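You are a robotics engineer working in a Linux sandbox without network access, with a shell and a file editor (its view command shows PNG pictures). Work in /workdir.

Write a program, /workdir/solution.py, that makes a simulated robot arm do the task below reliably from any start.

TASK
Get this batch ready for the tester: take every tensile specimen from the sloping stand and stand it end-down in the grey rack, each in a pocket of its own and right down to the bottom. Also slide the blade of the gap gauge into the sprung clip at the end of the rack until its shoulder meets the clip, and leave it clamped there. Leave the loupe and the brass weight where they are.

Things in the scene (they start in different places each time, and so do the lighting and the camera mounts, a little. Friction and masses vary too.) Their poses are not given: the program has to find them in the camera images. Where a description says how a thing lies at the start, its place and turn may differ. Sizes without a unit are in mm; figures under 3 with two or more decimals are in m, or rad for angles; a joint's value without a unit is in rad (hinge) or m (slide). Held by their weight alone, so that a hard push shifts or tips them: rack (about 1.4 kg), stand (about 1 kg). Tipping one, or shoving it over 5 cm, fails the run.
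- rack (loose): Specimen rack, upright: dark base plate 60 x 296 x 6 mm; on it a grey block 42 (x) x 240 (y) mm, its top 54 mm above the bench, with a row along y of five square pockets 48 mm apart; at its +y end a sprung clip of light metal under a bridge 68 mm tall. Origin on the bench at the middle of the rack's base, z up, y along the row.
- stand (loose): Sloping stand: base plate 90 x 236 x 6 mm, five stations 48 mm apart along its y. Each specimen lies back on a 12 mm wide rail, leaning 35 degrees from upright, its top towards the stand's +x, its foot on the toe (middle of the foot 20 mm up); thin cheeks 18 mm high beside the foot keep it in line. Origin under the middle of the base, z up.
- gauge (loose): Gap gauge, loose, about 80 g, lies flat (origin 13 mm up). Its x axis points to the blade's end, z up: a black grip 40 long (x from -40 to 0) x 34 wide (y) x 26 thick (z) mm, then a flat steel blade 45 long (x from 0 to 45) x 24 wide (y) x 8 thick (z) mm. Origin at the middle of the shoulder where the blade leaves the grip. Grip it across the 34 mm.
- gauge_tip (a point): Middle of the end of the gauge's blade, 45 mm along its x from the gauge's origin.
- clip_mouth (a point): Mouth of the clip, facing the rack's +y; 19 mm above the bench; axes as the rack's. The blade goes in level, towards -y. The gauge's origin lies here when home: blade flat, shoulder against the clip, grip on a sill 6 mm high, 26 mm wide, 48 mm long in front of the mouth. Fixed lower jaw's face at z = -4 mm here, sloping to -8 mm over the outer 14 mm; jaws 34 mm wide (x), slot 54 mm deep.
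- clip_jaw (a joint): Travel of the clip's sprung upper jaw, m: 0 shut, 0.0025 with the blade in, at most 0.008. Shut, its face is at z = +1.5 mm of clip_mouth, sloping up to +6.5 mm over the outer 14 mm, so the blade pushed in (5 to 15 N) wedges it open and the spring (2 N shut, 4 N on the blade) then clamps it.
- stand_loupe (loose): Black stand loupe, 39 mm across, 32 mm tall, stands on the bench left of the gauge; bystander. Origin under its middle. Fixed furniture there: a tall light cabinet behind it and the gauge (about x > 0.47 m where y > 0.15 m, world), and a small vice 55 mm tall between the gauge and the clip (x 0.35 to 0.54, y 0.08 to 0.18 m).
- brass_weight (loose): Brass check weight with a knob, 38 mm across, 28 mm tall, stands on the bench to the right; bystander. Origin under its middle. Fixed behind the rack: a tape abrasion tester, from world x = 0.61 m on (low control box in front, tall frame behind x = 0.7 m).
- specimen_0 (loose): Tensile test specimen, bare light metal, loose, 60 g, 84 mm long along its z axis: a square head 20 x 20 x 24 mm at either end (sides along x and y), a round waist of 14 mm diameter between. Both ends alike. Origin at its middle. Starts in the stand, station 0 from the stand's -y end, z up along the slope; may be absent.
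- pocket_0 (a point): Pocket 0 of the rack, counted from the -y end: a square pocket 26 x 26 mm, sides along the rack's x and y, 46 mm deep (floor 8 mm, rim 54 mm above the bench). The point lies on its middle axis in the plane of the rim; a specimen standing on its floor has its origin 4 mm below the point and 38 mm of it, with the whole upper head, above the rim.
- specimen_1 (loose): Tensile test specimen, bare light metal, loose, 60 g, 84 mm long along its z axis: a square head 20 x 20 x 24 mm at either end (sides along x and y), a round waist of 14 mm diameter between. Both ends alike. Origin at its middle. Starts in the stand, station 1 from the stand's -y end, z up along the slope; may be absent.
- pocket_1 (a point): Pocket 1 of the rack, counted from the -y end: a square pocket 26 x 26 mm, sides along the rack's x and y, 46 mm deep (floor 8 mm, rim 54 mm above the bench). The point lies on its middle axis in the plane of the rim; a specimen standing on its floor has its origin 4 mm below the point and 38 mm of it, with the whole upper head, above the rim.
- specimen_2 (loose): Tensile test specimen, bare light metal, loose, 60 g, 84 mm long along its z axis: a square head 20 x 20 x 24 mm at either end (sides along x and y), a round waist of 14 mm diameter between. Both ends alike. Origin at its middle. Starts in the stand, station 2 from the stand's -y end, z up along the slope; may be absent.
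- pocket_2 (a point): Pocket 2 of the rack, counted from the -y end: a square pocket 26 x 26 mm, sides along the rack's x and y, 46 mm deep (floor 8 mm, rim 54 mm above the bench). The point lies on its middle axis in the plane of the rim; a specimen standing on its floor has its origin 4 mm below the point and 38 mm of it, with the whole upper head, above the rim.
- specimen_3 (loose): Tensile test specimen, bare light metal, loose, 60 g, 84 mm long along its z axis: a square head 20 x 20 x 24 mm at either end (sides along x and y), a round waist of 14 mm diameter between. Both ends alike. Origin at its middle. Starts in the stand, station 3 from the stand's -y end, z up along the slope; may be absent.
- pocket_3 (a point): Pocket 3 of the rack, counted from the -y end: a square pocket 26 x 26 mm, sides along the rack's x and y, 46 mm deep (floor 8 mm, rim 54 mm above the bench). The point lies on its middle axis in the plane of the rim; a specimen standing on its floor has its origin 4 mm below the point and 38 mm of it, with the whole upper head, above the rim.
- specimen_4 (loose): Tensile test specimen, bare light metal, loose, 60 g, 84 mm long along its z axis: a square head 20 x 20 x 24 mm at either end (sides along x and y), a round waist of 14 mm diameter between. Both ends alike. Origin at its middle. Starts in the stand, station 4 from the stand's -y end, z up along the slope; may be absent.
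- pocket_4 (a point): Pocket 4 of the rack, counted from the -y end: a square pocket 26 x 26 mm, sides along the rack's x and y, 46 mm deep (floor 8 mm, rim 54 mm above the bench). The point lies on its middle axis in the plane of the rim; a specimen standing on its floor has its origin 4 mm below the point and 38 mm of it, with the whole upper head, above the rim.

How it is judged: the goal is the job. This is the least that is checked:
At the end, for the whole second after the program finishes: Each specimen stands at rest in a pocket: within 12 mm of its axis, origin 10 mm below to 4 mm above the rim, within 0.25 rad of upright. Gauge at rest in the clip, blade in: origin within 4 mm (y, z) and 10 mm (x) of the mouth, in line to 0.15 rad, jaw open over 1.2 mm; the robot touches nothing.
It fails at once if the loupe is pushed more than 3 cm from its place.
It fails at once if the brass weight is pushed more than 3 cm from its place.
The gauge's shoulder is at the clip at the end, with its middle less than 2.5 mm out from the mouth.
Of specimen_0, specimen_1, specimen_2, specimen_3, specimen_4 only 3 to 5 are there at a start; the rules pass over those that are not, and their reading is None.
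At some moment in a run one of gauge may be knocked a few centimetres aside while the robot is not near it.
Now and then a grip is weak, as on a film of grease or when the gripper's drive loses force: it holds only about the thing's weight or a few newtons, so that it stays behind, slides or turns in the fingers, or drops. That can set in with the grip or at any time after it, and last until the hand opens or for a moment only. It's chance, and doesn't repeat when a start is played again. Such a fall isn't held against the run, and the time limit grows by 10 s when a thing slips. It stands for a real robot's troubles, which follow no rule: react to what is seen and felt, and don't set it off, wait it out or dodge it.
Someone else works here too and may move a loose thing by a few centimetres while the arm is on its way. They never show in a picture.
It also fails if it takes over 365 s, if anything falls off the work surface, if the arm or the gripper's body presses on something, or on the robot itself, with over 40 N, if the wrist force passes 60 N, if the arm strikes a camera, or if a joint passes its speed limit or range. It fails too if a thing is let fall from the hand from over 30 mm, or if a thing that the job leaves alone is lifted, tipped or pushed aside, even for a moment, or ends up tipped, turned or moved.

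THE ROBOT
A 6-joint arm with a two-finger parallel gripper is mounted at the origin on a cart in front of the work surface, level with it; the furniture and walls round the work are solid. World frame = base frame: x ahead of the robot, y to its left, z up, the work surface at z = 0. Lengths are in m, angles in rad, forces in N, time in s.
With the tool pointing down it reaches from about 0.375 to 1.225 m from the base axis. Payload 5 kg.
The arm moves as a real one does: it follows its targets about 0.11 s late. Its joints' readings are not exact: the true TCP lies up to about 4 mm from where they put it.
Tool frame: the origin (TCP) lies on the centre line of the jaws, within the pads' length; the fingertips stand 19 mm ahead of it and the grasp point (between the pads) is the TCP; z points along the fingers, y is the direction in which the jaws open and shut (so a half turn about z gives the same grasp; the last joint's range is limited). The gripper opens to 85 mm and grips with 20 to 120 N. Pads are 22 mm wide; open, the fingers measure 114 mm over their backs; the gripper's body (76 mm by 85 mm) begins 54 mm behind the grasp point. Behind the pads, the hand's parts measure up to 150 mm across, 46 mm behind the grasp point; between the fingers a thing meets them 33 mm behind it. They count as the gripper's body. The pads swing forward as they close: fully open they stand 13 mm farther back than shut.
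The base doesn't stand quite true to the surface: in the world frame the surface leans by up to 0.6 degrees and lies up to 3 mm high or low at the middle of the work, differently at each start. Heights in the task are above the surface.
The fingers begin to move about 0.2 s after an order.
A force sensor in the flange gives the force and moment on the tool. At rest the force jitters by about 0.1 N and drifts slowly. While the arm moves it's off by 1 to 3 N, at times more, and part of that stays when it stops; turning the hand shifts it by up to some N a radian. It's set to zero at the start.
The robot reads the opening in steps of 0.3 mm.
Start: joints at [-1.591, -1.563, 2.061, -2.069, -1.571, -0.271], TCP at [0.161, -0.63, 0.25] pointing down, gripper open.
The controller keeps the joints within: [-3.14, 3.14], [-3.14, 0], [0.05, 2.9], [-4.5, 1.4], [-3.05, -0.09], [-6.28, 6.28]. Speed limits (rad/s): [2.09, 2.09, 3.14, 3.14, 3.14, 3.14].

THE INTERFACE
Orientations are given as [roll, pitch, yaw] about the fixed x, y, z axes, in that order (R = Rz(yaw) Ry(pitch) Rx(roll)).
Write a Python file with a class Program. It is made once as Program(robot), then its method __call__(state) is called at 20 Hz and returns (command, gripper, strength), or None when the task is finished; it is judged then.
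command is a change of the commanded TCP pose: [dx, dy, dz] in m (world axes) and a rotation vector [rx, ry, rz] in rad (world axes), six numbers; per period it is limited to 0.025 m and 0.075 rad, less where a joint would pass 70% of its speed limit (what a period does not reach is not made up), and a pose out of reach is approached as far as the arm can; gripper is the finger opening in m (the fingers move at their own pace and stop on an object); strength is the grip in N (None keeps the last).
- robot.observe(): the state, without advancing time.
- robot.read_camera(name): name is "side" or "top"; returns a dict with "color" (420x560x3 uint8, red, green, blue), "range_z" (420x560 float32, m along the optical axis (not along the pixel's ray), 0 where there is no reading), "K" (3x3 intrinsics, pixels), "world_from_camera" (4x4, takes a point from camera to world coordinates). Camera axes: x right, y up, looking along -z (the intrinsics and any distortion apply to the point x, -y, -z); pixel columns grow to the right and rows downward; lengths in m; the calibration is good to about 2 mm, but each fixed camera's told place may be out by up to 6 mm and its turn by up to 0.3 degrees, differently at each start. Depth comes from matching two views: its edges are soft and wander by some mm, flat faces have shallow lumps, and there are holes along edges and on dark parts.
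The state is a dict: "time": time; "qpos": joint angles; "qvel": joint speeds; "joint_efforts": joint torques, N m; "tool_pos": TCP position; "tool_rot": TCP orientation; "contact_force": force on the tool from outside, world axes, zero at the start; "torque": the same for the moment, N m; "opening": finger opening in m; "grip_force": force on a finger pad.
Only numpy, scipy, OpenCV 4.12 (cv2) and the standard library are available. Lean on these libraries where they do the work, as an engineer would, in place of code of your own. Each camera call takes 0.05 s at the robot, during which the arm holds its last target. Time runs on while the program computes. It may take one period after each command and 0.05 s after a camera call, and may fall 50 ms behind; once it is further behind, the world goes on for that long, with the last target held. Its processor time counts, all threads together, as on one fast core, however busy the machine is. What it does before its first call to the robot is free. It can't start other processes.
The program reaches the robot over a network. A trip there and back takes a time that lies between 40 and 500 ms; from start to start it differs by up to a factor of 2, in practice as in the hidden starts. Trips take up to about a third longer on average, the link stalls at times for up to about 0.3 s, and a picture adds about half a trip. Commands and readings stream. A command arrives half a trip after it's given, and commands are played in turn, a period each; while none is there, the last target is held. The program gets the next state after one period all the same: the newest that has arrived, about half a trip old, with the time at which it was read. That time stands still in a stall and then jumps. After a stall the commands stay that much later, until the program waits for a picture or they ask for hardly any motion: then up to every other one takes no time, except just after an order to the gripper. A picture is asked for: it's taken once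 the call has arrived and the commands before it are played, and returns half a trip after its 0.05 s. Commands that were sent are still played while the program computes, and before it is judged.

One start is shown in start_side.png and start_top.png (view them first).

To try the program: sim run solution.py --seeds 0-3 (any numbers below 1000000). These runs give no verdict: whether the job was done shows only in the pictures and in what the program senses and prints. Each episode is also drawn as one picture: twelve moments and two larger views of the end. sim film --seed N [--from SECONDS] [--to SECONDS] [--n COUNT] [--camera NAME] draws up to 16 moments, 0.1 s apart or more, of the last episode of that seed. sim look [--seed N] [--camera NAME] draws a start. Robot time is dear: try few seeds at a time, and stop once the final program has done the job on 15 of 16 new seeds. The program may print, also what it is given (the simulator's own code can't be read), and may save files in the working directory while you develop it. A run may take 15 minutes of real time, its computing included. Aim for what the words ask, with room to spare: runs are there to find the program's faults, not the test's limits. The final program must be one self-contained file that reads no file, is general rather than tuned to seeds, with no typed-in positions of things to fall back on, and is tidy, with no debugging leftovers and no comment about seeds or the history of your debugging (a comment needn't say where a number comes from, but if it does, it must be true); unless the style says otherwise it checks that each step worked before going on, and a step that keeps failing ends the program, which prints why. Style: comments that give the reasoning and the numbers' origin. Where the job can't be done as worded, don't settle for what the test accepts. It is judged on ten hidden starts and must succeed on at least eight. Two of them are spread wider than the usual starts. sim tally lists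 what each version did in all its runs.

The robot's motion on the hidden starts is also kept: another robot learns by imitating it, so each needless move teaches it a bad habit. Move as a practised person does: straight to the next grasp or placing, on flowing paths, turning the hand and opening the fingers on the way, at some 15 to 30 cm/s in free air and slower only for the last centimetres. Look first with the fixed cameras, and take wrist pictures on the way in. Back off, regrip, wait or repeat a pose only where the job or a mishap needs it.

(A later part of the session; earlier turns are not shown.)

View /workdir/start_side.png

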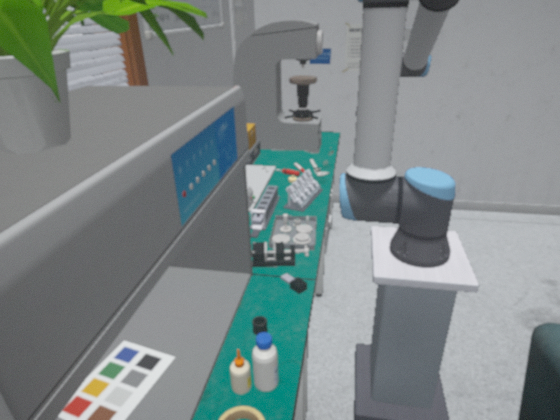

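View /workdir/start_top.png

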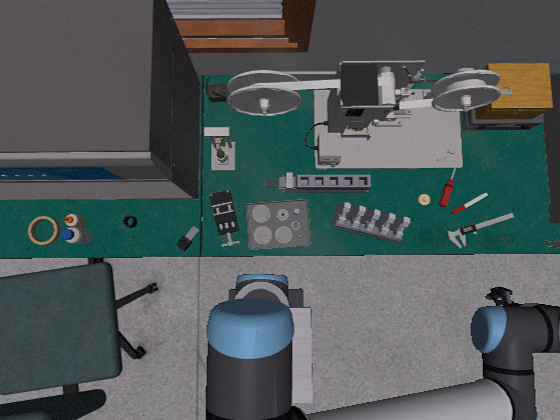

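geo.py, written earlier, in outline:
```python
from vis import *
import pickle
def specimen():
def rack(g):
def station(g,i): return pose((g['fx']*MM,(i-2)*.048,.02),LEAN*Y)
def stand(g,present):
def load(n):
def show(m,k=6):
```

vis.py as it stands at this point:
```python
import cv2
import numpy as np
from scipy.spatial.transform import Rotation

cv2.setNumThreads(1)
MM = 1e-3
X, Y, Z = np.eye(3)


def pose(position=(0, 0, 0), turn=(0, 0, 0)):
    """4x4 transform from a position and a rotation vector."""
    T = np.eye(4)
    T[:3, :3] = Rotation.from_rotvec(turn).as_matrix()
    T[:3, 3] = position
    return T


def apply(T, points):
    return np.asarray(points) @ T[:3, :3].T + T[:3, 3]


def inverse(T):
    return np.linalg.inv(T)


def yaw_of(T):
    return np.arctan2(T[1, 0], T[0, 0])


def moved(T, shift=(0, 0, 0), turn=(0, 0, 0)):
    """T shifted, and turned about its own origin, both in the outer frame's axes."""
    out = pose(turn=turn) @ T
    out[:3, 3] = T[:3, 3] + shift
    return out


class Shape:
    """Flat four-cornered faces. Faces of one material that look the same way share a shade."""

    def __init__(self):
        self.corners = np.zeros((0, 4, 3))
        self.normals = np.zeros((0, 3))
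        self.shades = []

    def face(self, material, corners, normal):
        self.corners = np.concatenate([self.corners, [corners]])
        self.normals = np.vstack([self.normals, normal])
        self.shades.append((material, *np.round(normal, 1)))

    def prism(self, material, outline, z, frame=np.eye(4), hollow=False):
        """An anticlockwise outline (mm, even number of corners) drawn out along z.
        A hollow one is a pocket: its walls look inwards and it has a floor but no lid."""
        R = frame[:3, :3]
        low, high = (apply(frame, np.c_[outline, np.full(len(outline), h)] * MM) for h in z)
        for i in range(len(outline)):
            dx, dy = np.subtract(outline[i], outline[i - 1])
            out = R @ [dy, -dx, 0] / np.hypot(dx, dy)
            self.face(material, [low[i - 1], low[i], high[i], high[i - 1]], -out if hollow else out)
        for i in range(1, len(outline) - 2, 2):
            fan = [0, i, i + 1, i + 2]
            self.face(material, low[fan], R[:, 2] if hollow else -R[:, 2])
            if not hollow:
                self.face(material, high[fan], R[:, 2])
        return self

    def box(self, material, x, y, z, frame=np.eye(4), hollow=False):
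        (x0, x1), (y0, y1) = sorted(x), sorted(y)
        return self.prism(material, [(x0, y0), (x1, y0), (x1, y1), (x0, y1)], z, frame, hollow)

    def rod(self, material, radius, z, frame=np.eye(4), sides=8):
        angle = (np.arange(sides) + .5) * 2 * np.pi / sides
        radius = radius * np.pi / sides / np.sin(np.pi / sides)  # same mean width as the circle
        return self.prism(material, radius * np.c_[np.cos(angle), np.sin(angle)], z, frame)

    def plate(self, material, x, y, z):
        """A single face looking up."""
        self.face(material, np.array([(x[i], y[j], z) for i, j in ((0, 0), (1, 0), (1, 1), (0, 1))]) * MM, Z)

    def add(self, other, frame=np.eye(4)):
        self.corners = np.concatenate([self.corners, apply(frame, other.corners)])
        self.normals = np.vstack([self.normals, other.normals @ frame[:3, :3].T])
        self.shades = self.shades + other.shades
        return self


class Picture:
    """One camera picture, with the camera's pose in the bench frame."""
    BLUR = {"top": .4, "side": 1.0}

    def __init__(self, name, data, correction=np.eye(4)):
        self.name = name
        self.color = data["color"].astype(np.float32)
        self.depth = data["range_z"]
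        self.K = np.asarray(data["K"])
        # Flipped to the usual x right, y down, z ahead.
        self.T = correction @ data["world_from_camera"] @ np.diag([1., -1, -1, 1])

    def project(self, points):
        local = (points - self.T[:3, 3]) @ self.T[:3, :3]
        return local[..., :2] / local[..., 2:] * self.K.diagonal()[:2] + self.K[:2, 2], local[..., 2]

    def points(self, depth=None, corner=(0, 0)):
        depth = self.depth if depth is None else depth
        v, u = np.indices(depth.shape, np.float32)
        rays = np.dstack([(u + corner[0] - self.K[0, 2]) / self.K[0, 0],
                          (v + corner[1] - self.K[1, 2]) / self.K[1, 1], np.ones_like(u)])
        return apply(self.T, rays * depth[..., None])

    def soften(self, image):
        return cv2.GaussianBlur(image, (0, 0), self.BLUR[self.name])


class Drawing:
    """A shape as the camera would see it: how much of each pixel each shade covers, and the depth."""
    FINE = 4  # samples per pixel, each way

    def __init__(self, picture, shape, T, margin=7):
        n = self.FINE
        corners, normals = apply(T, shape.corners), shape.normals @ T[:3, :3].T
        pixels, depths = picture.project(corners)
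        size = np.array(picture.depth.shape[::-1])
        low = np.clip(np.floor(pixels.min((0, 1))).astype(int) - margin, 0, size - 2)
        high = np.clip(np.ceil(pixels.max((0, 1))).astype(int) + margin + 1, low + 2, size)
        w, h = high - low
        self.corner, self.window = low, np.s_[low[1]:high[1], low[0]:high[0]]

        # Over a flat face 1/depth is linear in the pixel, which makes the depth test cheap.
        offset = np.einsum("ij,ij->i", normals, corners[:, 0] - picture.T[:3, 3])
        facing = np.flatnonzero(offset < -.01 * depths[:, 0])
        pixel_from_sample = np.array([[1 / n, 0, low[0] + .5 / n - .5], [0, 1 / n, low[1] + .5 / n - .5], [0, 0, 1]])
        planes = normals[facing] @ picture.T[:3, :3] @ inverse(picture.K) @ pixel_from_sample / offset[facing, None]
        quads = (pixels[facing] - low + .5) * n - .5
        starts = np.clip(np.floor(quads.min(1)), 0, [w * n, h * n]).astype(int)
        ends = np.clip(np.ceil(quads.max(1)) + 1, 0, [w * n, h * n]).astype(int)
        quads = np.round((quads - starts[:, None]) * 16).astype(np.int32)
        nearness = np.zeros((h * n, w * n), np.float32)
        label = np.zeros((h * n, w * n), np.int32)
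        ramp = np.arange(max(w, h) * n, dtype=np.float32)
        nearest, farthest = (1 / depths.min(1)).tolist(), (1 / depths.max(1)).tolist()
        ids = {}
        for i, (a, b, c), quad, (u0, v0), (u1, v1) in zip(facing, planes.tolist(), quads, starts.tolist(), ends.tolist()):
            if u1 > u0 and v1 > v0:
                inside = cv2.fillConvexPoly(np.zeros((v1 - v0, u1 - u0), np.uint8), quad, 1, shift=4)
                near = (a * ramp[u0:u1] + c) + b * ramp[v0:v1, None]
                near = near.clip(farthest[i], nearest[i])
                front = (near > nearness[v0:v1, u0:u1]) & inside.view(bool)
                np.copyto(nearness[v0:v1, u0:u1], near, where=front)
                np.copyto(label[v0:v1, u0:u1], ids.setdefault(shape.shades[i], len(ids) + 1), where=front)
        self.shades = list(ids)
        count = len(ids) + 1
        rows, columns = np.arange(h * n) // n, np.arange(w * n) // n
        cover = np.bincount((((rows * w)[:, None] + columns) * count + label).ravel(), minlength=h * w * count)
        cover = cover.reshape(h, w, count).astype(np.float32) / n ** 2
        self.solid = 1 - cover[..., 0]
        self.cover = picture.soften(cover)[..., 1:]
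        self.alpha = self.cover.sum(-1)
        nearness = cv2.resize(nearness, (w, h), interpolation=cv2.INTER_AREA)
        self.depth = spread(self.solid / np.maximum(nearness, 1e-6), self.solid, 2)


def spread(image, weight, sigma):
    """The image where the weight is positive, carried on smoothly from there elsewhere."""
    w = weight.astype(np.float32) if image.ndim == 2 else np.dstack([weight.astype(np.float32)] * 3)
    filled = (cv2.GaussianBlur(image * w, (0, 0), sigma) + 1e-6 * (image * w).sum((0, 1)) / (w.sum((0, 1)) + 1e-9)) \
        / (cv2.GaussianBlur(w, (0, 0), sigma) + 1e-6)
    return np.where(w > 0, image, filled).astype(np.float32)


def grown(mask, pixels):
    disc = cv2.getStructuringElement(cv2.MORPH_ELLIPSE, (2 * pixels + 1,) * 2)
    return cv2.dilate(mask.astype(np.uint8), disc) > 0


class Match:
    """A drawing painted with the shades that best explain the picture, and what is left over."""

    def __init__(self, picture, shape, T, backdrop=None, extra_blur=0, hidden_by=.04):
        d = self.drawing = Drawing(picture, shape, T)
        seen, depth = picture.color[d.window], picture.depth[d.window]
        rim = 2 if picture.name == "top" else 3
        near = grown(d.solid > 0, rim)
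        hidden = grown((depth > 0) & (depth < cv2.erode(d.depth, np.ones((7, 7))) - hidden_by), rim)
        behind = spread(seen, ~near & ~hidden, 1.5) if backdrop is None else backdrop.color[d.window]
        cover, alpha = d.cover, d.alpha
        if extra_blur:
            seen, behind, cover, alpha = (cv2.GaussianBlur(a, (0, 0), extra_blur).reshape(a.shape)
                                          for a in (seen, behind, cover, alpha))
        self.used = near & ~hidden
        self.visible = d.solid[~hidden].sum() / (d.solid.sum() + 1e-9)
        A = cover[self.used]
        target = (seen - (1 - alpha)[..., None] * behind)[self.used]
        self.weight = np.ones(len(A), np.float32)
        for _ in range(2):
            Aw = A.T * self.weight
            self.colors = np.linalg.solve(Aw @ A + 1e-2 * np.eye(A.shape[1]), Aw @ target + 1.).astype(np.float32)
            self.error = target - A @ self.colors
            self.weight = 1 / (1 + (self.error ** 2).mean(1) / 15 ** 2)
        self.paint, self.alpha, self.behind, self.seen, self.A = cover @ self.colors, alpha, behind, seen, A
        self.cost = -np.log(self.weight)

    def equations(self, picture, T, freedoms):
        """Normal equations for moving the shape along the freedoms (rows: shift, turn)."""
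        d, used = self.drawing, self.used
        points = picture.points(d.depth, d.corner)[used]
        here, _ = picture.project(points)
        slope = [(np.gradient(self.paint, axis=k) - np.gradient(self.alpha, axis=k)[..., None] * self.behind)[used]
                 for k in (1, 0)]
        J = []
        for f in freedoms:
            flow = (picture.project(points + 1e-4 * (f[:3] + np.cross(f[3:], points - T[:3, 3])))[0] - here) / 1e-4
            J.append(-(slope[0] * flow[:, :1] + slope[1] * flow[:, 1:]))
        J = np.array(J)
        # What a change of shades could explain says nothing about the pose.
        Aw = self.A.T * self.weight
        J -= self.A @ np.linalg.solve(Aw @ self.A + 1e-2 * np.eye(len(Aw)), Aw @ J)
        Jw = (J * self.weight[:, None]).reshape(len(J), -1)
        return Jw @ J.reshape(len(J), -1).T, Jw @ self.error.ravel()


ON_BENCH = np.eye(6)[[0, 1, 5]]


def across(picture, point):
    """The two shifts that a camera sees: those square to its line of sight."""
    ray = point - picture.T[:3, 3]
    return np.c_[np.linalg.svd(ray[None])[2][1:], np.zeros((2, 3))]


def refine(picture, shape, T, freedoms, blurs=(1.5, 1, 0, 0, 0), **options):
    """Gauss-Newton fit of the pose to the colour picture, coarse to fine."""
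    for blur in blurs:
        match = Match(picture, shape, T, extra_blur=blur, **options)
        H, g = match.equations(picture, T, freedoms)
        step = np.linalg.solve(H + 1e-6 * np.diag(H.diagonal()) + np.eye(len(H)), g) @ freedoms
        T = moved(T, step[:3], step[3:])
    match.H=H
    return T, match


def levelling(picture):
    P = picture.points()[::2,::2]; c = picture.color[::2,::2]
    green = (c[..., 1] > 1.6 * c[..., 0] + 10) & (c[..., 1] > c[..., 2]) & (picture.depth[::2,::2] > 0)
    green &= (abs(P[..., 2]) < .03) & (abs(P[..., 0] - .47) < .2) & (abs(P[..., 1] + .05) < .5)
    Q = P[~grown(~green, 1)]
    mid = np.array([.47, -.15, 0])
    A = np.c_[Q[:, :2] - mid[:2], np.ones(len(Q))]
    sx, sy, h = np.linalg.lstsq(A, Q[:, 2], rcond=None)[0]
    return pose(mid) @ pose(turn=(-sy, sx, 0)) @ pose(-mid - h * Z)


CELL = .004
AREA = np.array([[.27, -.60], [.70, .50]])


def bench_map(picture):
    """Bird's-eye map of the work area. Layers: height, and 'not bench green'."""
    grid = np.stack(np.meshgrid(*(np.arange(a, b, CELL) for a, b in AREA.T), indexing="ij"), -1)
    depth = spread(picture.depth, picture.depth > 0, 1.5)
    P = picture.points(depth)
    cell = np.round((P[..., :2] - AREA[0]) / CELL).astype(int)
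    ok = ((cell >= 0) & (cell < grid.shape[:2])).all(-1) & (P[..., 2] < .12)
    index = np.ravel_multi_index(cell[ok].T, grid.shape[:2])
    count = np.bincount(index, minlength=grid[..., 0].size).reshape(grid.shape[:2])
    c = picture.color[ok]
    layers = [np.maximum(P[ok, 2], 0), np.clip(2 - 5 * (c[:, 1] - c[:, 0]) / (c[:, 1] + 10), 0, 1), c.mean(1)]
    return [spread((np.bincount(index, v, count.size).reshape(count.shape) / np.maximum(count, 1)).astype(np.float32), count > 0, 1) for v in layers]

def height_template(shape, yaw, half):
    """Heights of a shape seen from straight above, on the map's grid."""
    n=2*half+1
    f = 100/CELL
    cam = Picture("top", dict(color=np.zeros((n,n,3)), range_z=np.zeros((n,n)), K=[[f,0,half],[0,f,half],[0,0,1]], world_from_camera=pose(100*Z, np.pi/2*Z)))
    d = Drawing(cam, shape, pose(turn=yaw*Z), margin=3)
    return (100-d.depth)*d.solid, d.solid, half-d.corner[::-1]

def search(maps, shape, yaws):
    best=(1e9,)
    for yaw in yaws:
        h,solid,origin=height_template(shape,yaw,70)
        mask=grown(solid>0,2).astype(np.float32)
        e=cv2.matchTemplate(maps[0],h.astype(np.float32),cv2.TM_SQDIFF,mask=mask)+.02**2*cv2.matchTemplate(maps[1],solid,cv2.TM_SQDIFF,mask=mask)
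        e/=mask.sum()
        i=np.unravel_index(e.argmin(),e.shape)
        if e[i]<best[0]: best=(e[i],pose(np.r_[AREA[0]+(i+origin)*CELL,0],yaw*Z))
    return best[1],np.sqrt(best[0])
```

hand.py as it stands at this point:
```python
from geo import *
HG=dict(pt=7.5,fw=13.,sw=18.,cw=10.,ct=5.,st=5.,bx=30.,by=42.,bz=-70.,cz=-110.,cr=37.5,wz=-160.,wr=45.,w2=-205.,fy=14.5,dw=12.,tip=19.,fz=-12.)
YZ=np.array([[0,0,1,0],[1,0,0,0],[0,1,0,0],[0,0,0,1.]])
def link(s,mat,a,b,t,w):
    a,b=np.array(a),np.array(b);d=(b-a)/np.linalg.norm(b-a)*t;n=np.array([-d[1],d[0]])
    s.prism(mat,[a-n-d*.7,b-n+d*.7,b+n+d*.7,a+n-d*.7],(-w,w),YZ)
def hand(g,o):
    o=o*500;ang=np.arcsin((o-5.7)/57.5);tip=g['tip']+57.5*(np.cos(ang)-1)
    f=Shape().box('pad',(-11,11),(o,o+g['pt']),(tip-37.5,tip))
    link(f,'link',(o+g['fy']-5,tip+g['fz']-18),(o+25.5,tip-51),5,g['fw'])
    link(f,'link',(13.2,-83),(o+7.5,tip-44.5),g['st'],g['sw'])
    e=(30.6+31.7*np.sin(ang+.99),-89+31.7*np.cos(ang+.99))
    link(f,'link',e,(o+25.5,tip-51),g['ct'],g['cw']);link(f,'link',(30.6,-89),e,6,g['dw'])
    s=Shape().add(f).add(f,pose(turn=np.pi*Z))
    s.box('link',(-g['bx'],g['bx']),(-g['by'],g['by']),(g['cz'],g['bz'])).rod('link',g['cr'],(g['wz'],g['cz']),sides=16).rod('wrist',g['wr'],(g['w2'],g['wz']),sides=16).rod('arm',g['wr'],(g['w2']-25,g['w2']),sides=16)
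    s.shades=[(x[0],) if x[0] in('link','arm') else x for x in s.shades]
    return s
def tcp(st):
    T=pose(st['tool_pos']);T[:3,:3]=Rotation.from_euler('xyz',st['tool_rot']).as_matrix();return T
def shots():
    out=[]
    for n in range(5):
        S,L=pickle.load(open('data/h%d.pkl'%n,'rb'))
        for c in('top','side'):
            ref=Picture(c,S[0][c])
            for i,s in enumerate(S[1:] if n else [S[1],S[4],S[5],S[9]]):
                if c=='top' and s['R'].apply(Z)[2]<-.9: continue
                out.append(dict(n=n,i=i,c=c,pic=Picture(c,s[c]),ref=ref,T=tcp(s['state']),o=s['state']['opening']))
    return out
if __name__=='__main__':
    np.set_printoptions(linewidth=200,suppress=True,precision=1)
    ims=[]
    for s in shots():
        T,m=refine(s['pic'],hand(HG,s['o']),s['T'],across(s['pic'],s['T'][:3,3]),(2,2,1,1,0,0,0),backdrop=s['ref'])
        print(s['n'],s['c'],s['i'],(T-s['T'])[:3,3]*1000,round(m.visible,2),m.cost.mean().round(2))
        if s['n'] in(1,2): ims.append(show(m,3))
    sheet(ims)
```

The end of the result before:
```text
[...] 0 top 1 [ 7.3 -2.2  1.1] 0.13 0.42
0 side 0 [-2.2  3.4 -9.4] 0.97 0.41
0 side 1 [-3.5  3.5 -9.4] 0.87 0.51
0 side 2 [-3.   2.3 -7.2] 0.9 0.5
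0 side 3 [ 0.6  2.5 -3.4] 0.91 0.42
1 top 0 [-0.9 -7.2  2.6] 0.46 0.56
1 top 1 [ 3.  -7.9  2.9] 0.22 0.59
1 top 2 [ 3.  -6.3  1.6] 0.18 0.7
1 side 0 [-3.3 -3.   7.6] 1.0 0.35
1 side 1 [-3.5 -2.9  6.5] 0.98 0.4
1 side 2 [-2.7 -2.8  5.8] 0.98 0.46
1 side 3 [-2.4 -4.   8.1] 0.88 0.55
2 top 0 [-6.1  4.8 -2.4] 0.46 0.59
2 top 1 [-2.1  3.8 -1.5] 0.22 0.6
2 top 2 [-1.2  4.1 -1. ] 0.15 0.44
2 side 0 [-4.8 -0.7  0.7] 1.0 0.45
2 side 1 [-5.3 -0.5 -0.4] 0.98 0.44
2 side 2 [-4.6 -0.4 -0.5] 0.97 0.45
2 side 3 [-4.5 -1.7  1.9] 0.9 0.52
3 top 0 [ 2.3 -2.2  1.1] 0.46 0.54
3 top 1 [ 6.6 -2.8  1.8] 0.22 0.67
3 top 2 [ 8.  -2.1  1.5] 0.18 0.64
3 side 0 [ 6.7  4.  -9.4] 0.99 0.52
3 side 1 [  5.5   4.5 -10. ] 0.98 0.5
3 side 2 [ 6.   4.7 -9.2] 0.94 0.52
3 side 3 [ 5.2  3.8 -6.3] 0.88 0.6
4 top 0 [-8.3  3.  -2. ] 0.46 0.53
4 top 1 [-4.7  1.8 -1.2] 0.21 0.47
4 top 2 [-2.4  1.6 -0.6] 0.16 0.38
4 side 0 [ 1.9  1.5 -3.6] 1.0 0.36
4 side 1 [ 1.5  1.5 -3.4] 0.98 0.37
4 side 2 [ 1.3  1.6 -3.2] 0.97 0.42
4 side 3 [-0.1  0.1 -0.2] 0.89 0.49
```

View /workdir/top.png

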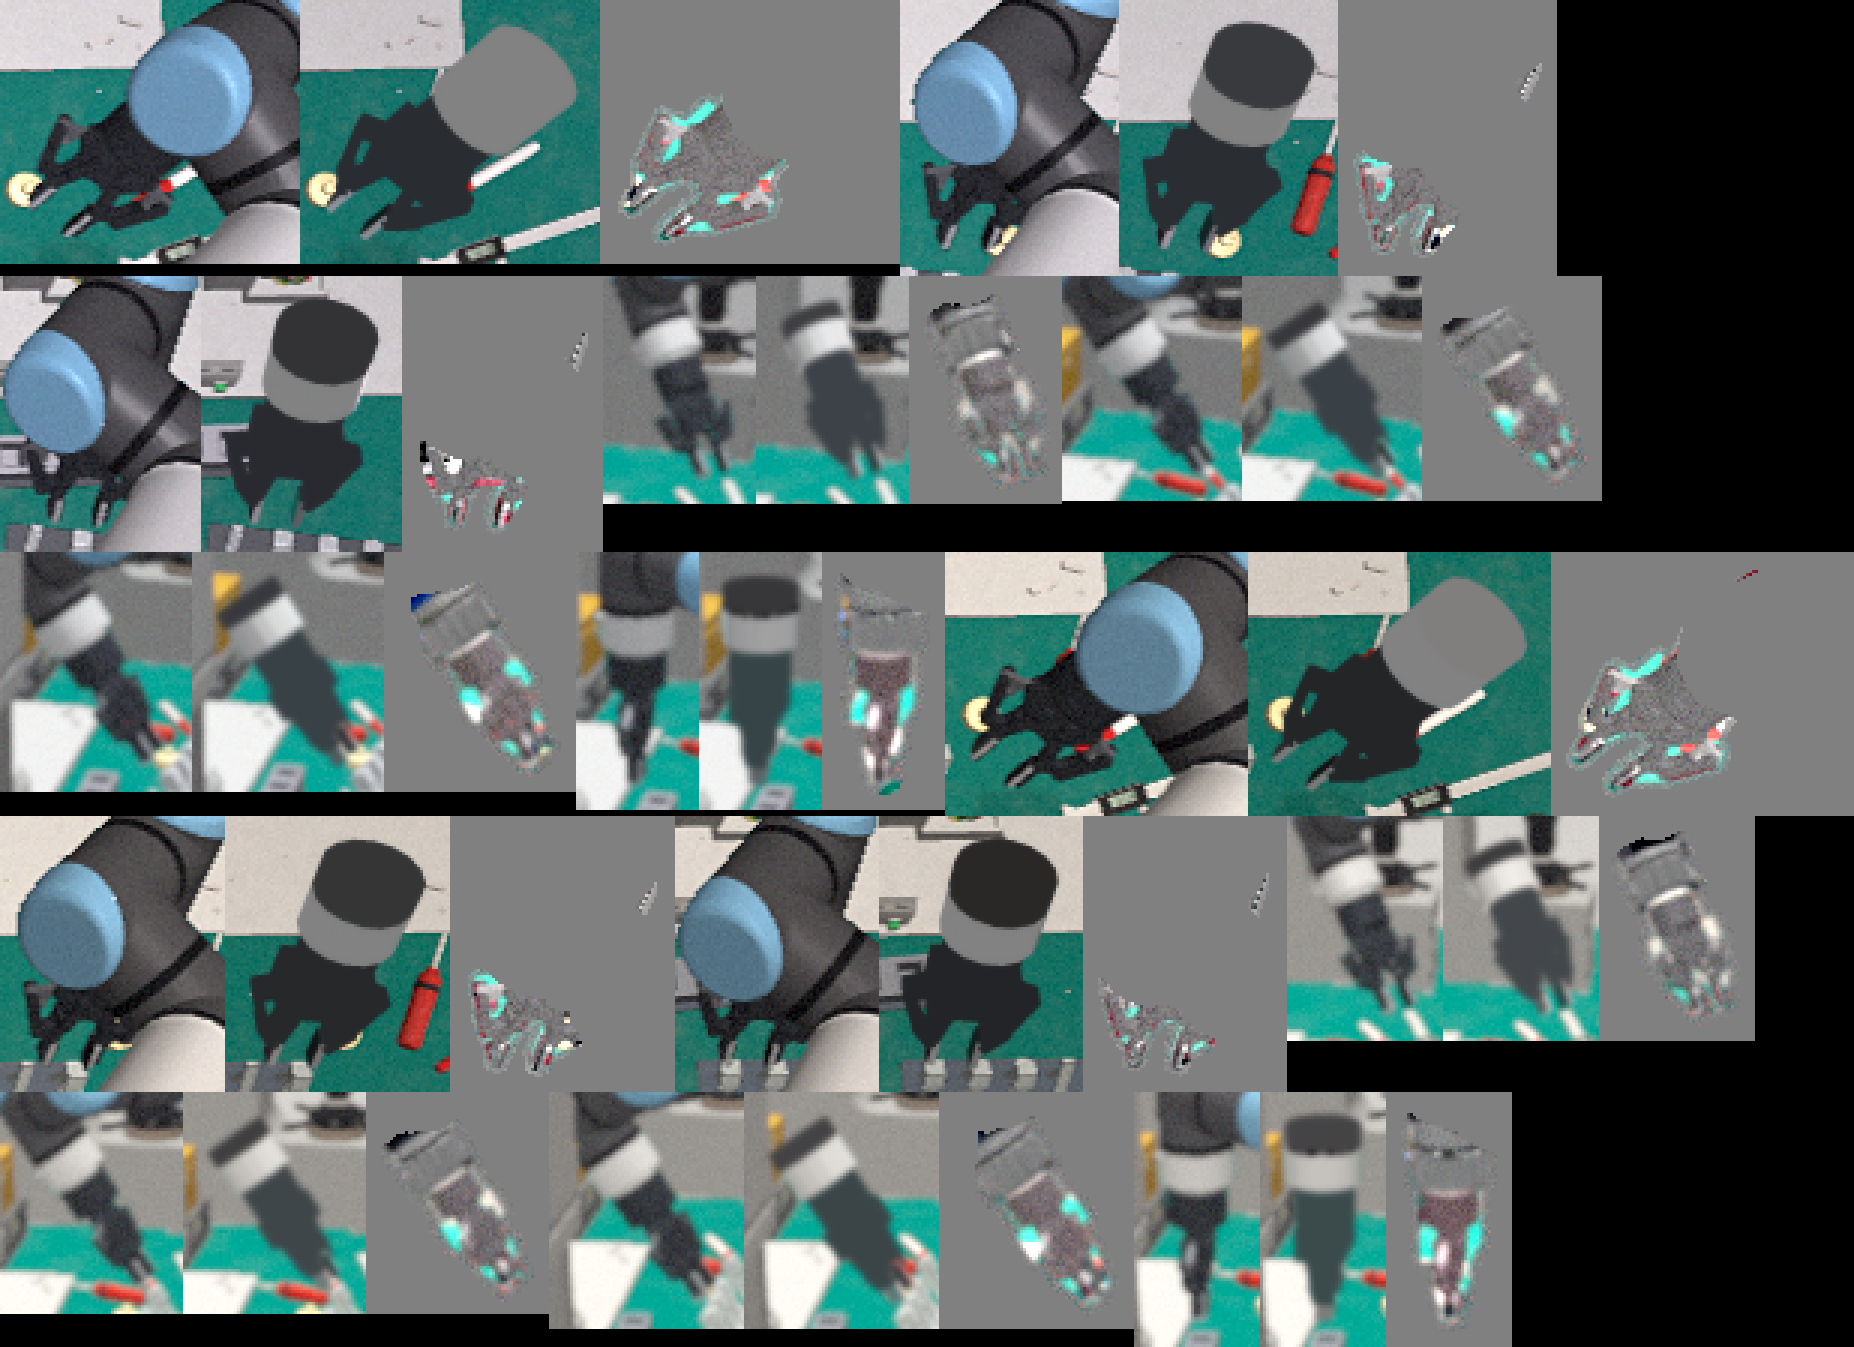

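```bash
cd /workdir; python3 - <<'E'
s=open('vis.py').read()
s=s.replace("""        behind = spread(seen, ~near""","""        if UNKNOWN in d.shades:
            hidden |= d.cover[..., d.shades.index(UNKNOWN)] > .02
        behind = spread(seen, ~near""").replace("class Shape:","UNKNOWN = ('unknown',)\n\n\nclass Shape:")
open('vis.py','w').write(s)
s=open('hand.py').read()
a=s.index("HG=");b=s.index("YZ=")
s=s[:a]+"HG=dict(pt=7.,pi=2.,fw=12.,ft=5.,f0=9.,fz=-30.,jy=25.,jz=-51.,sw=17.,st=4.,sy=7.5,sz=-44.5,cw=10.,ct=4.,dl=31.7,dz=-89.,dt=5.,dw=10.,bx=17.,by=37.,bz=-70.,cz=-110.,cr=37.5,wz=-162.,wr=45.,w2=-205.,pb=37.5,s0=-83.)\n"+s[b:]
a=s.index("def hand(");b=s.index("def tcp")
s=s[:a]+'''def hand(g,o):
    o=o*500;ang=np.arcsin((o-5.7)/57.5);tip=19+57.5*(np.cos(ang)-1)
    f=Shape().box('pad',(-11,11),(o,o+g['pi']),(tip-g['pb'],tip)).box('link',(-11,11),(o+g['pi'],o+g['pt']),(tip-g['pb'],tip))
    j=(o+g['jy'],tip+g['jz'])
    link(f,'link',(o+g['f0'],tip+g['fz']),j,g['ft'],g['fw'])
    link(f,'link',(13.2,g['s0']),(o+g['sy'],tip+g['sz']),g['st'],g['sw'])
    e=(30.6+g['dl']*np.sin(ang+.99),g['dz']+g['dl']*np.cos(ang+.99))
    link(f,'coupler',e,j,g['ct'],g['cw']);link(f,'driver',(30.6,g['dz']),e,g['dt'],g['dw'])
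    s=Shape().add(f).add(f,pose(turn=np.pi*Z))
    s.box('link',(-g['bx'],g['bx']),(-g['by'],g['by']),(g['cz'],g['bz'])).rod('link',g['cr'],(g['wz'],g['cz']),sides=16).rod('wrist',g['wr'],(g['w2'],g['wz']),sides=16).rod('unknown',g['wr']+15,(g['w2']-30,g['w2']-10),sides=8).rod('arm',g['wr'],(g['w2']-10,g['w2']),sides=16)
    s.shades=[(x[0],) if x[0]!='wrist' else x for x in s.shades]
    return s
'''+s[b:]
open('hand.py','w').write(s)
E
cat > h2.py <<'E'
from hand import *
from multiprocessing import Pool
np.set_printoptions(linewidth=200,suppress=True,precision=1)
S=shots();Drawing.FINE=8
def cost(a):
    g,Ts=a;c=0;H={o:hand(g,o) for o in {s['o'] for s in S}}
    for s,T in zip(S,Ts):
        m=Match(s['pic'],H[s['o']],T,backdrop=s['ref']);c+=(m.cost.sum()-.12*len(m.cost))*(1 if s['c']=='top' else .7)
    return c
def fit(a):
    g,i,T,b=a;s=S[i]
    return refine(s['pic'],hand(g,s['o']),T,across(s['pic'],T[:3,3]),b,backdrop=s['ref'])[0]
with Pool(4) as P:
    Ts=P.map(fit,[(HG,i,s['T'],(2,2,1,1,0,0)) for i,s in enumerate(S)])
    for st in (2,2,1.5,1.5,1,1,.7):
        for k in HG:
            ds=np.array([-1.5,-.5,.5,1.5])*st;c=P.map(cost,[({**HG,k:HG[k]+d},Ts) for d in ds]);p=np.polyfit(ds,c,2)
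            HG[k]+=float(np.clip(-p[1]/2/p[0],-1.5*st,1.5*st) if p[0]>0 else ds[np.argmin(c)])
            if k in('pi','ft','st','ct','dt'): HG[k]=max(HG[k],1.6)
        Ts=P.map(fit,[(HG,i,T,(0,0)) for i,T in enumerate(Ts)])
        print(round(min(c)),{k:round(v,1) for k,v in HG.items()},flush=True)
pickle.dump(HG,open('HG.pkl','wb'));ims=[]
for s,T in zip(S,Ts):
    m=Match(s['pic'],hand(HG,s['o']),T,backdrop=s['ref']);print(s['n'],s['c'],s['i'],(T-s['T'])[:3,3]*1000,m.cost.mean().round(2))
    if s['n'] in(1,2): ims.append(show(m,3))
sheet(ims)
E
export OMP_NUM_THREADS=1; time python3 h2.py
```

View /workdir/top.png

```text
8175 {'pt': 4.0, 'pi': 5.0, 'fw': 9.0, 'ft': 3.6, 'f0': 6.0, 'fz': -33.0, 'jy': 25.2, 'jz': -51.4, 'sw': 14.9, 'st': 5.4, 'sy': 7.1, 'sz': -47.5, 'cw': 11.7, 'ct': 4.5, 'dl': 31.2, 'dz': -88.8, 'dt': 4.5, 'dw': 7.0, 'bx': 14.0, 'by': 34.0, 'bz': -67.0, 'cz': -113.0, 'cr': 36.2, 'wz': -159.0, 'wr': 43.8, 'w2': -205.7, 'pb': 34.5, 's0': -80.0}
7375 {'pt': 2.8, 'pi': 6.2, 'fw': 6.7, 'ft': 5.8, 'f0': 5.1, 'fz': -31.9, 'jy': 24.3, 'jz': -51.9, 'sw': 13.6, 'st': 5.9, 'sy': 7.0, 'sz': -49.4, 'cw': 11.4, 'ct': 4.5, 'dl': 31.5, 'dz': -88.9, 'dt': 4.9, 'dw': 4.0, 'bx': 12.4, 'by': 33.3, 'bz': -64.0, 'cz': -111.7, 'cr': 36.2, 'wz': -158.5, 'wr': 44.4, 'w2': -205.3, 'pb': 34.9, 's0': -77.0}
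6985 {'pt': 0.5, 'pi': 6.6, 'fw': 5.3, 'ft': 6.3, 'f0': 4.9, 'fz': -30.1, 'jy': 24.2, 'jz': -52.1, 'sw': 13.1, 'st': 6.2, 'sy': 7.0, 'sz': -49.7, 'cw': 11.5, 'ct': 4.9, 'dl': 31.7, 'dz': -89.1, 'dt': 5.9, 'dw': 3.9, 'bx': 12.4, 'by': 33.0, 'bz': -61.8, 'cz': -111.2, 'cr': 36.2, 'wz': -158.1, 'wr': 44.3, 'w2': -205.6, 'pb': 34.6, 's0': -74.8}
6300 {'pt': -0.6, 'pi': 6.3, 'fw': 4.9, 'ft': 6.6, 'f0': 5.3, 'fz': -29.2, 'jy': 24.1, 'jz': -52.2, 'sw': 12.3, 'st': 6.5, 'sy': 7.2, 'sz': -49.6, 'cw': 11.3, 'ct': 4.9, 'dl': 31.7, 'dz': -88.8, 'dt': 6.3, 'dw': 3.8, 'bx': 12.4, 'by': 32.5, 'bz': -59.5, 'cz': -110.8, 'cr': 36.2, 'wz': -157.8, 'wr': 44.5, 'w2': -205.3, 'pb': 35.8, 's0': -72.8}
6064 {'pt': -0.7, 'pi': 6.5, 'fw': 4.7, 'ft': 7.3, 'f0': 5.5, 'fz': -27.7, 'jy': 24.1, 'jz': -52.3, 'sw': 11.5, 'st': 6.6, 'sy': 7.5, 'sz': -48.9, 'cw': 11.3, 'ct': 5.1, 'dl': 31.8, 'dz': -88.6, 'dt': 6.6, 'dw': 3.6, 'bx': 12.1, 'by': 32.5, 'bz': -58.2, 'cz': -110.5, 'cr': 36.2, 'wz': -157.5, 'wr': 44.1, 'w2': -205.4, 'pb': 37.3, 's0': -72.6}
5920 {'pt': -0.8, 'pi': 6.5, 'fw': 4.2, 'ft': 7.3, 'f0': 5.8, 'fz': -26.2, 'jy': 24.3, 'jz': -52.2, 'sw': 11.3, 'st': 6.9, 'sy': 7.6, 'sz': -47.9, 'cw': 11.1, 'ct': 5.2, 'dl': 31.8, 'dz': -88.5, 'dt': 6.8, 'dw': 3.5, 'bx': 11.5, 'by': 32.8, 'bz': -58.2, 'cz': -110.4, 'cr': 36.2, 'wz': -157.3, 'wr': 44.2, 'w2': -205.2, 'pb': 38.8, 's0': -74.1}
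5853 {'pt': -1.0, 'pi': 6.5, 'fw': 4.1, 'ft': 7.1, 'f0': 6.2, 'fz': -25.2, 'jy': 24.5, 'jz': -51.9, 'sw': 10.8, 'st': 7.1, 'sy': 7.8, 'sz': -47.4, 'cw': 11.0, 'ct': 5.3, 'dl': 31.7, 'dz': -88.3, 'dt': 7.0, 'dw': 3.4, 'bx': 11.5, 'by': 33.1, 'bz': -57.9, 'cz': -110.2, 'cr': 36.2, 'wz': -157.1, 'wr': 43.9, 'w2': -204.4, 'pb': 39.8, 's0': -75.0}
0 top 0 [ 1.3 -3.2  0.9] 0.32
0 top 1 [ 2.7 -3.   0.7] 0.31
0 side 0 [-1.9  3.2 -9.1] 0.16
0 side 1 [-2.1  3.2 -8.1] 0.18
0 side 2 [-1.9  2.4 -6.9] 0.17
0 side 3 [ 0.6  2.4 -3.3] 0.23
1 top 0 [-1.2 -7.2  2.6] 0.41
1 top 1 [-0.8 -8.2  2.5] 0.46
1 top 2 [-1.2 -7.8  1.3] 0.63
1 side 0 [-3.9 -2.8  6.8] 0.22
1 side 1 [-3.  -2.9  6.7] 0.18
1 side 2 [-2.2 -2.9  6.1] 0.2
1 side 3 [-1.7 -3.5  7.6] 0.21
2 top 0 [-6.4  5.2 -2.6] 0.41
2 top 1 [-6.  4. -2.] 0.46
2 top 2 [-5.4  4.2 -1.5] 0.36
2 side 0 [-5.  -0.6  0.1] 0.23
2 side 1 [-4.4 -0.7  0.5] 0.16
2 side 2 [-3.5 -0.8  0.6] 0.17
2 side 3 [-3.4 -1.6  2.2] 0.17
3 top 0 [ 1.7 -1.9  0.9] 0.39
3 top 1 [ 2.4 -2.5  1.1] 0.58
3 top 2 [ 3.5 -2.5  0.9] 0.56
3 side 0 [ 6.1  4.  -9.5] 0.3
3 side 1 [ 6.4  4.2 -9. ] 0.19
3 side 2 [ 6.4  4.4 -8.3] 0.25
3 side 3 [ 6.4  3.7 -5.5] 0.3
4 top 0 [-8.8  3.4 -2.2] 0.37
4 top 1 [-7.9  2.  -1.6] 0.38
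4 top 2 [-6.5  1.5 -1.1] 0.3
4 side 0 [ 1.6  1.3 -3.3] 0.22
4 side 1 [ 1.8  1.5 -3.3] 0.16
4 side 2 [ 1.7  1.5 -2.9] 0.17
4 side 3 [ 1.2  0.7 -1.1] 0.15
/workdir/vis.py:60: RuntimeWarning: invalid value encountered in divide
  out = R @ [dy, -dx, 0] / np.hypot(dx, dy)

real	0m38.102s
user	2m25.381s
sys	0m0.663s
```

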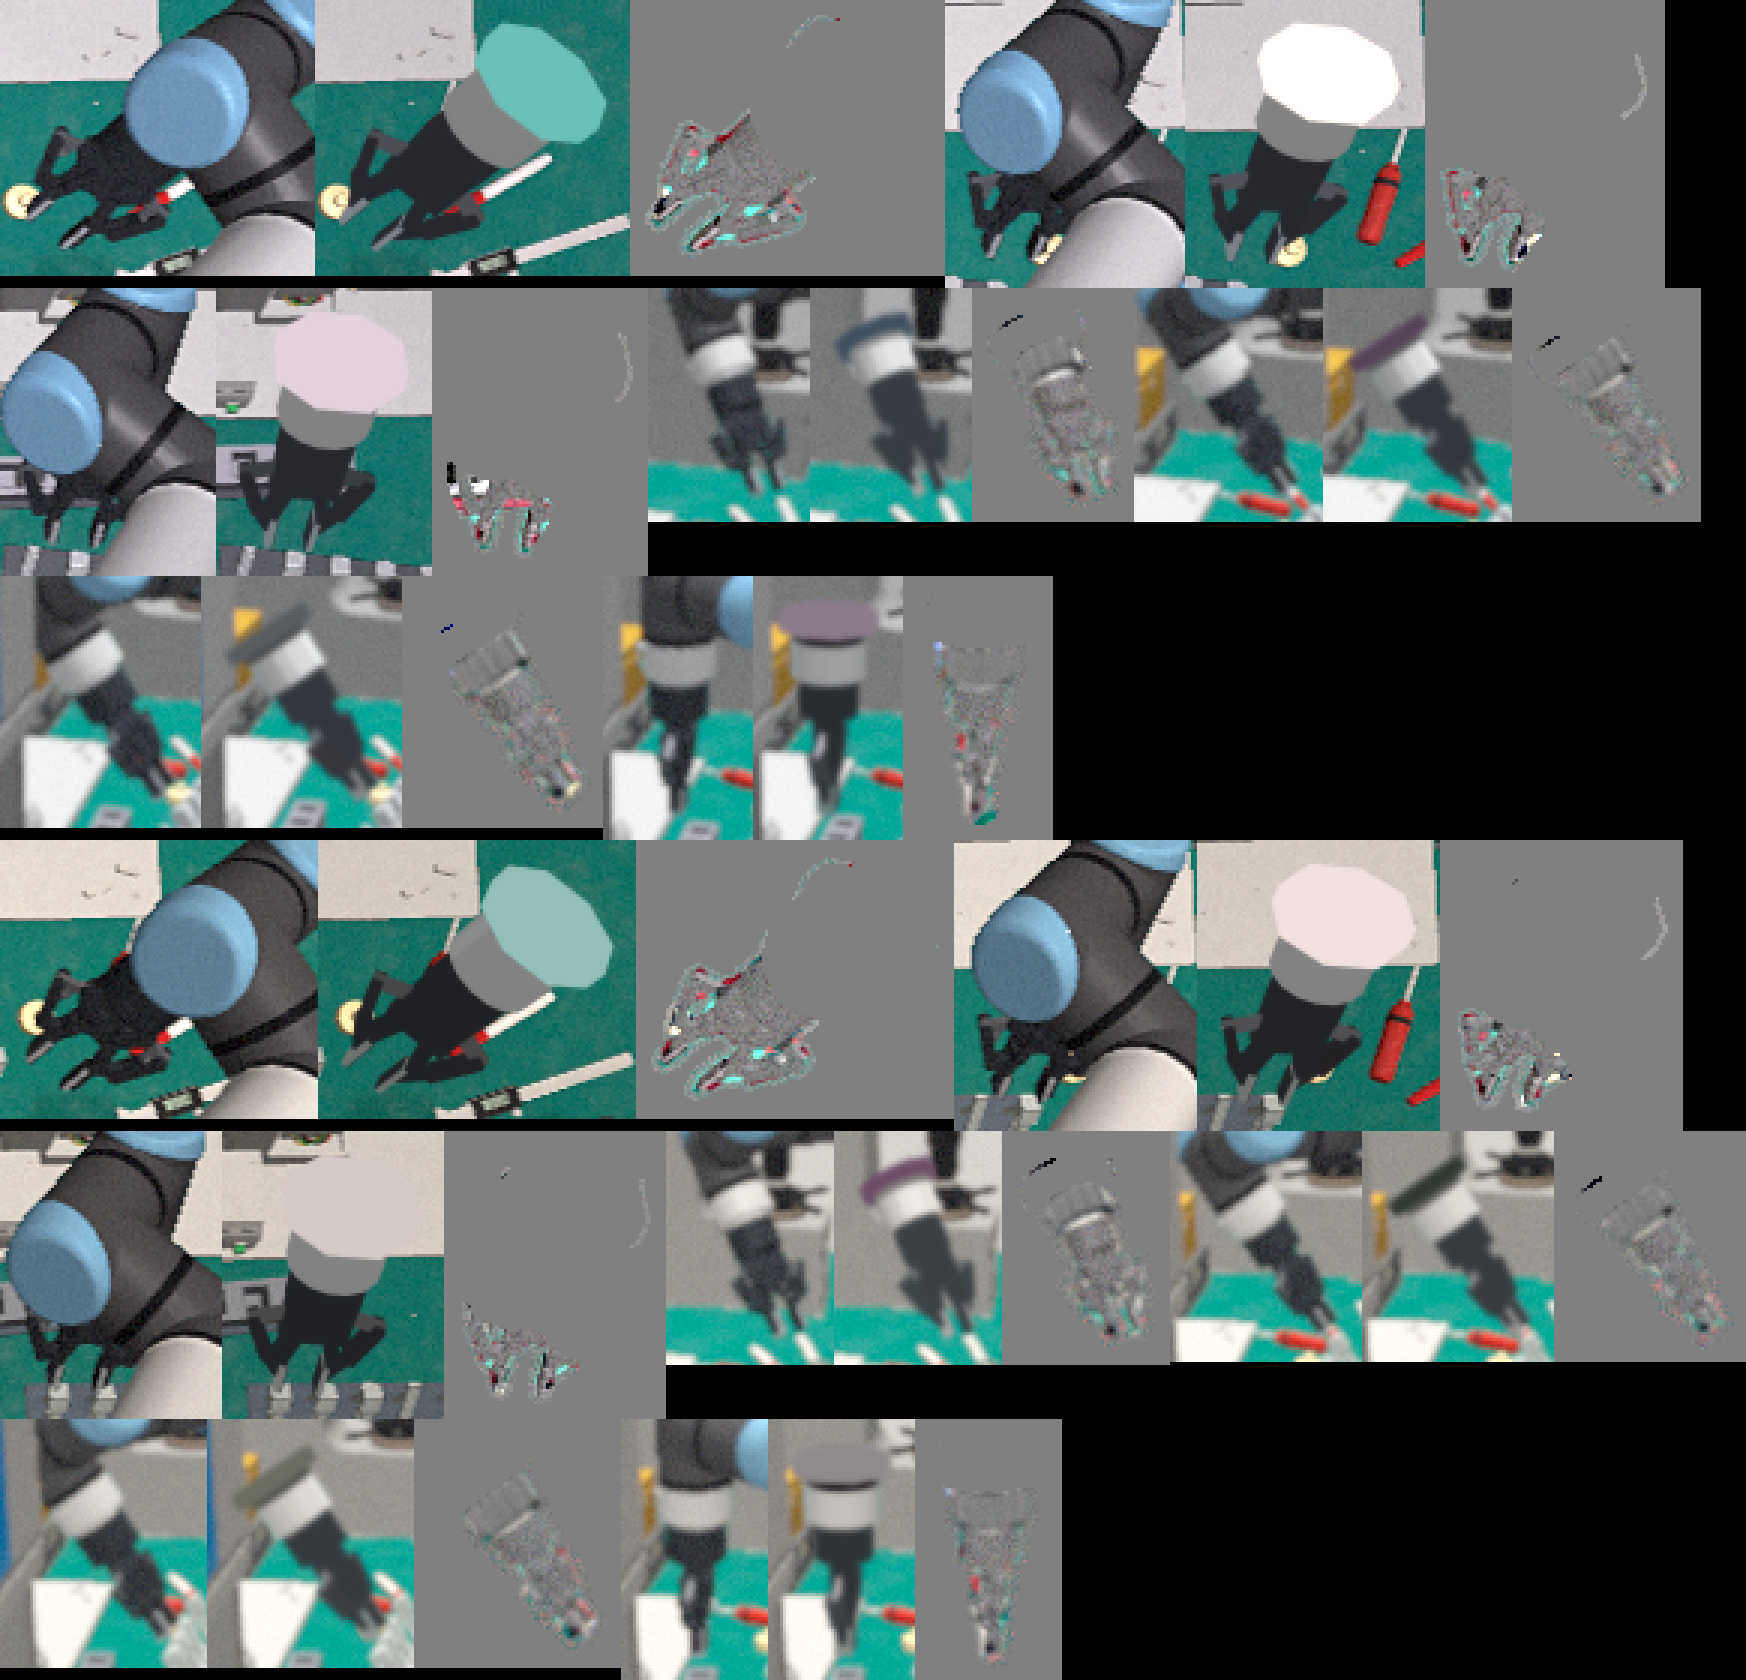

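```bash
cd /workdir; python3 - <<'E'
s=open('hand.py').read()
s=s.replace("Shape().box('pad',(-11,11),(o,o+g['pi']),(tip-g['pb'],tip)).box('link',(-11,11),(o+g['pi'],o+g['pt'])","Shape().box('link',(-11,11),(o,o+g['pi']),(tip-g['pb'],tip)).box('pad',(-11,11),(o+g['pi'],o+g['pt'])")
s=s.replace("YZ=","HG.update(pickle.load(open('HG.pkl','rb')));HG.update(pi=2.,pt=7.,pb=37.5)\nYZ=")
s=s.replace(".rod('unknown',g['wr']+15,(g['w2']-30,g['w2']-10),sides=8).rod('arm',g['wr'],(g['w2']-10,g['w2']),sides=16)",".rod('unknown',g['wr']+4,(g['w2']-30,g['w2']-14),sides=8).rod('arm',g['wr'],(g['w2']-14,g['w2']),sides=16)")
open('hand.py','w').write(s)
s=open('vis.py').read()
s=s.replace("hidden |= d.cover[..., d.shades.index(UNKNOWN)] > .02","hidden |= grown(d.cover[..., d.shades.index(UNKNOWN)] > .3, 2)")
open('vis.py','w').write(s)
s=open('h2.py').read()
s=s.replace("m.cost.mean().round(2))","m.cost.mean().round(2),(refine(s['pic'],hand(HG,s['o']),s['T'],across(s['pic'],T[:3,3]),(2,2,2,1,1,0,0,0))[0]-T)[:3,3]*1000)").replace("(2,2,1.5,1.5,1,1,.7)","(1.5,1,1,.7,.7)")
open('h2.py','w').write(s)
E
export OMP_NUM_THREADS=1; python3 h2.py | tail -37; cat > g3.py <<'E'
from geo import *
np.set_printoptions(linewidth=200,suppress=True,precision=1)
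F=pickle.load(open('fits.pkl','rb'));H=Shape().box('m',(-10,10),(-10,10),(60,84))
for n in range(8):
    top,side=load(n);r=[]
    for i in range(5):
        d=Drawing(top,H,F[n]['stand'][0]@station(G,i));z=top.depth[d.window];m=(d.solid>.95)&(z>0)
        r.append(np.median((z-d.depth)[m])*1000)
    print(np.array(r))
E
python3 g3.py
```

```text
5388 {'pt': 6.0, 'pi': 1.6, 'fw': 4.4, 'ft': 6.4, 'f0': 5.8, 'fz': -19.9, 'jy': 24.4, 'jz': -51.3, 'sw': 9.7, 'st': 7.6, 'sy': 8.3, 'sz': -45.0, 'cw': 11.0, 'ct': 5.3, 'dl': 31.7, 'dz': -87.7, 'dt': 7.1, 'dw': 3.3, 'bx': 11.4, 'by': 33.0, 'bz': -57.5, 'cz': -109.6, 'cr': 36.2, 'wz': -156.6, 'wr': 44.7, 'w2': -204.2, 'pb': 40.0, 's0': -74.4}
5315 {'pt': 6.1, 'pi': 1.6, 'fw': 4.5, 'ft': 6.5, 'f0': 5.7, 'fz': -18.9, 'jy': 24.5, 'jz': -51.2, 'sw': 9.7, 'st': 7.5, 'sy': 8.5, 'sz': -44.3, 'cw': 11.0, 'ct': 5.4, 'dl': 31.7, 'dz': -87.6, 'dt': 7.2, 'dw': 3.3, 'bx': 11.4, 'by': 33.3, 'bz': -57.4, 'cz': -109.6, 'cr': 36.2, 'wz': -156.5, 'wr': 44.2, 'w2': -204.1, 'pb': 40.0, 's0': -73.8}
5261 {'pt': 6.1, 'pi': 1.6, 'fw': 4.5, 'ft': 6.4, 'f0': 5.6, 'fz': -17.8, 'jy': 24.5, 'jz': -51.2, 'sw': 9.7, 'st': 7.5, 'sy': 8.7, 'sz': -43.9, 'cw': 11.0, 'ct': 5.4, 'dl': 31.6, 'dz': -87.5, 'dt': 7.2, 'dw': 3.4, 'bx': 11.3, 'by': 33.3, 'bz': -57.3, 'cz': -109.5, 'cr': 36.2, 'wz': -156.4, 'wr': 44.6, 'w2': -204.2, 'pb': 40.0, 's0': -72.7}
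0 top 0 [ 1.8 -3.   1. ] 0.27 [ 0.1  0.1 -0. ]
0 top 1 [ 3.3 -2.8  0.7] 0.3 [0.2 0.1 0. ]
0 side 0 [-1.3  3.1 -8.4] 0.15 [ 0.   0.1 -0.1]
0 side 1 [-1.5  3.  -7.4] 0.18 [ 0.2  0.1 -0.1]
0 side 2 [-1.9  2.2 -6.2] 0.16 [-0.1  0.  -0. ]
0 side 3 [ 0.5  2.3 -3.1] 0.26 [-0.2 -0.4  0.5]
1 top 0 [-0.9 -7.7  2.8] 0.38 [-0.1  0.   0. ]
1 top 1 [-0.6 -8.1  2.5] 0.43 [ 0.   0.2 -0. ]
1 top 2 [-0.9 -7.7  1.4] 0.6 [0.2 0.1 0.1]
1 side 0 [-3.6 -3.1  7.6] 0.22 [ 0.   0.2 -0.3]
1 side 1 [-2.4 -3.1  7.4] 0.17 [ 0.2  0.3 -0.7]
1 side 2 [-1.5 -3.   6.8] 0.19 [ 0.  0. -0.]
1 side 3 [-1.7 -3.8  8.2] 0.2 [-0.2  0.  -0. ]
2 top 0 [-6.   4.9 -2.5] 0.39 [-0.3  0.2 -0. ]
2 top 1 [-5.4  4.  -2. ] 0.42 [ 0.   0.4 -0.1]
2 top 2 [-4.8  4.1 -1.4] 0.33 [-0.2  0.2 -0. ]
2 side 0 [-4.7 -0.8  0.8] 0.23 [ 0.1  0.2 -0.4]
2 side 1 [-3.9 -0.9  1.1] 0.15 [ 0.1  0.1 -0.3]
2 side 2 [-3.  -1.   1.3] 0.15 [-0.5  0.  -0.2]
2 side 3 [-3.4 -1.9  2.8] 0.17 [0.2 0.  0.1]
3 top 0 [ 2.2 -2.   1. ] 0.36 [-0.   0.1 -0. ]
3 top 1 [ 2.8 -2.5  1.1] 0.55 [0.2 0.1 0. ]
3 top 2 [ 3.9 -2.1  0.9] 0.54 [-0.2 -0.1  0. ]
3 side 0 [ 6.4  3.8 -8.8] 0.3 [ 0.5 -0.   0.5]
3 side 1 [ 7.   4.  -8.2] 0.18 [-0.2  0.1 -0.2]
3 side 2 [ 7.   4.2 -7.5] 0.25 [-0.3  0.2 -0.2]
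3 side 3 [ 6.3  3.4 -4.9] 0.3 [0.4 0.1 0.2]
4 top 0 [-8.4  3.1 -2. ] 0.35 [-0.   0.   0.1]
4 top 1 [-7.8  1.9 -1.5] 0.36 [ 0.2  0.3 -0. ]
4 top 2 [-6.1  1.7 -1.1] 0.28 [0.1 0.2 0. ]
4 side 0 [ 1.9  1.2 -2.7] 0.21 [ 0.2  0.2 -0.4]
4 side 1 [ 2.4  1.3 -2.5] 0.15 [ 0.2  0.2 -0.6]
4 side 2 [ 2.3  1.3 -2.3] 0.16 [-0.1  0.1 -0.4]
4 side 3 [ 1.2  0.4 -0.4] 0.15 [0.3 0.  0.1]
[ 4.   4.1 -0.1  6.7  6.6]
[ 7.2 39.9  5.3  3.5  1.5]
[ 2.7  3.3  7.8  3.8 37.9]
[48.3  6.7  5.3  5.5  6.3]
[ 4.5 40.2  2.7 45.5  6.8]
[3.7 7.  6.9 1.9 6.7]
[ 4.1 36.7  7.2  4.2 10. ]
[78.6 63.   3.1  3.7  0.6]
```

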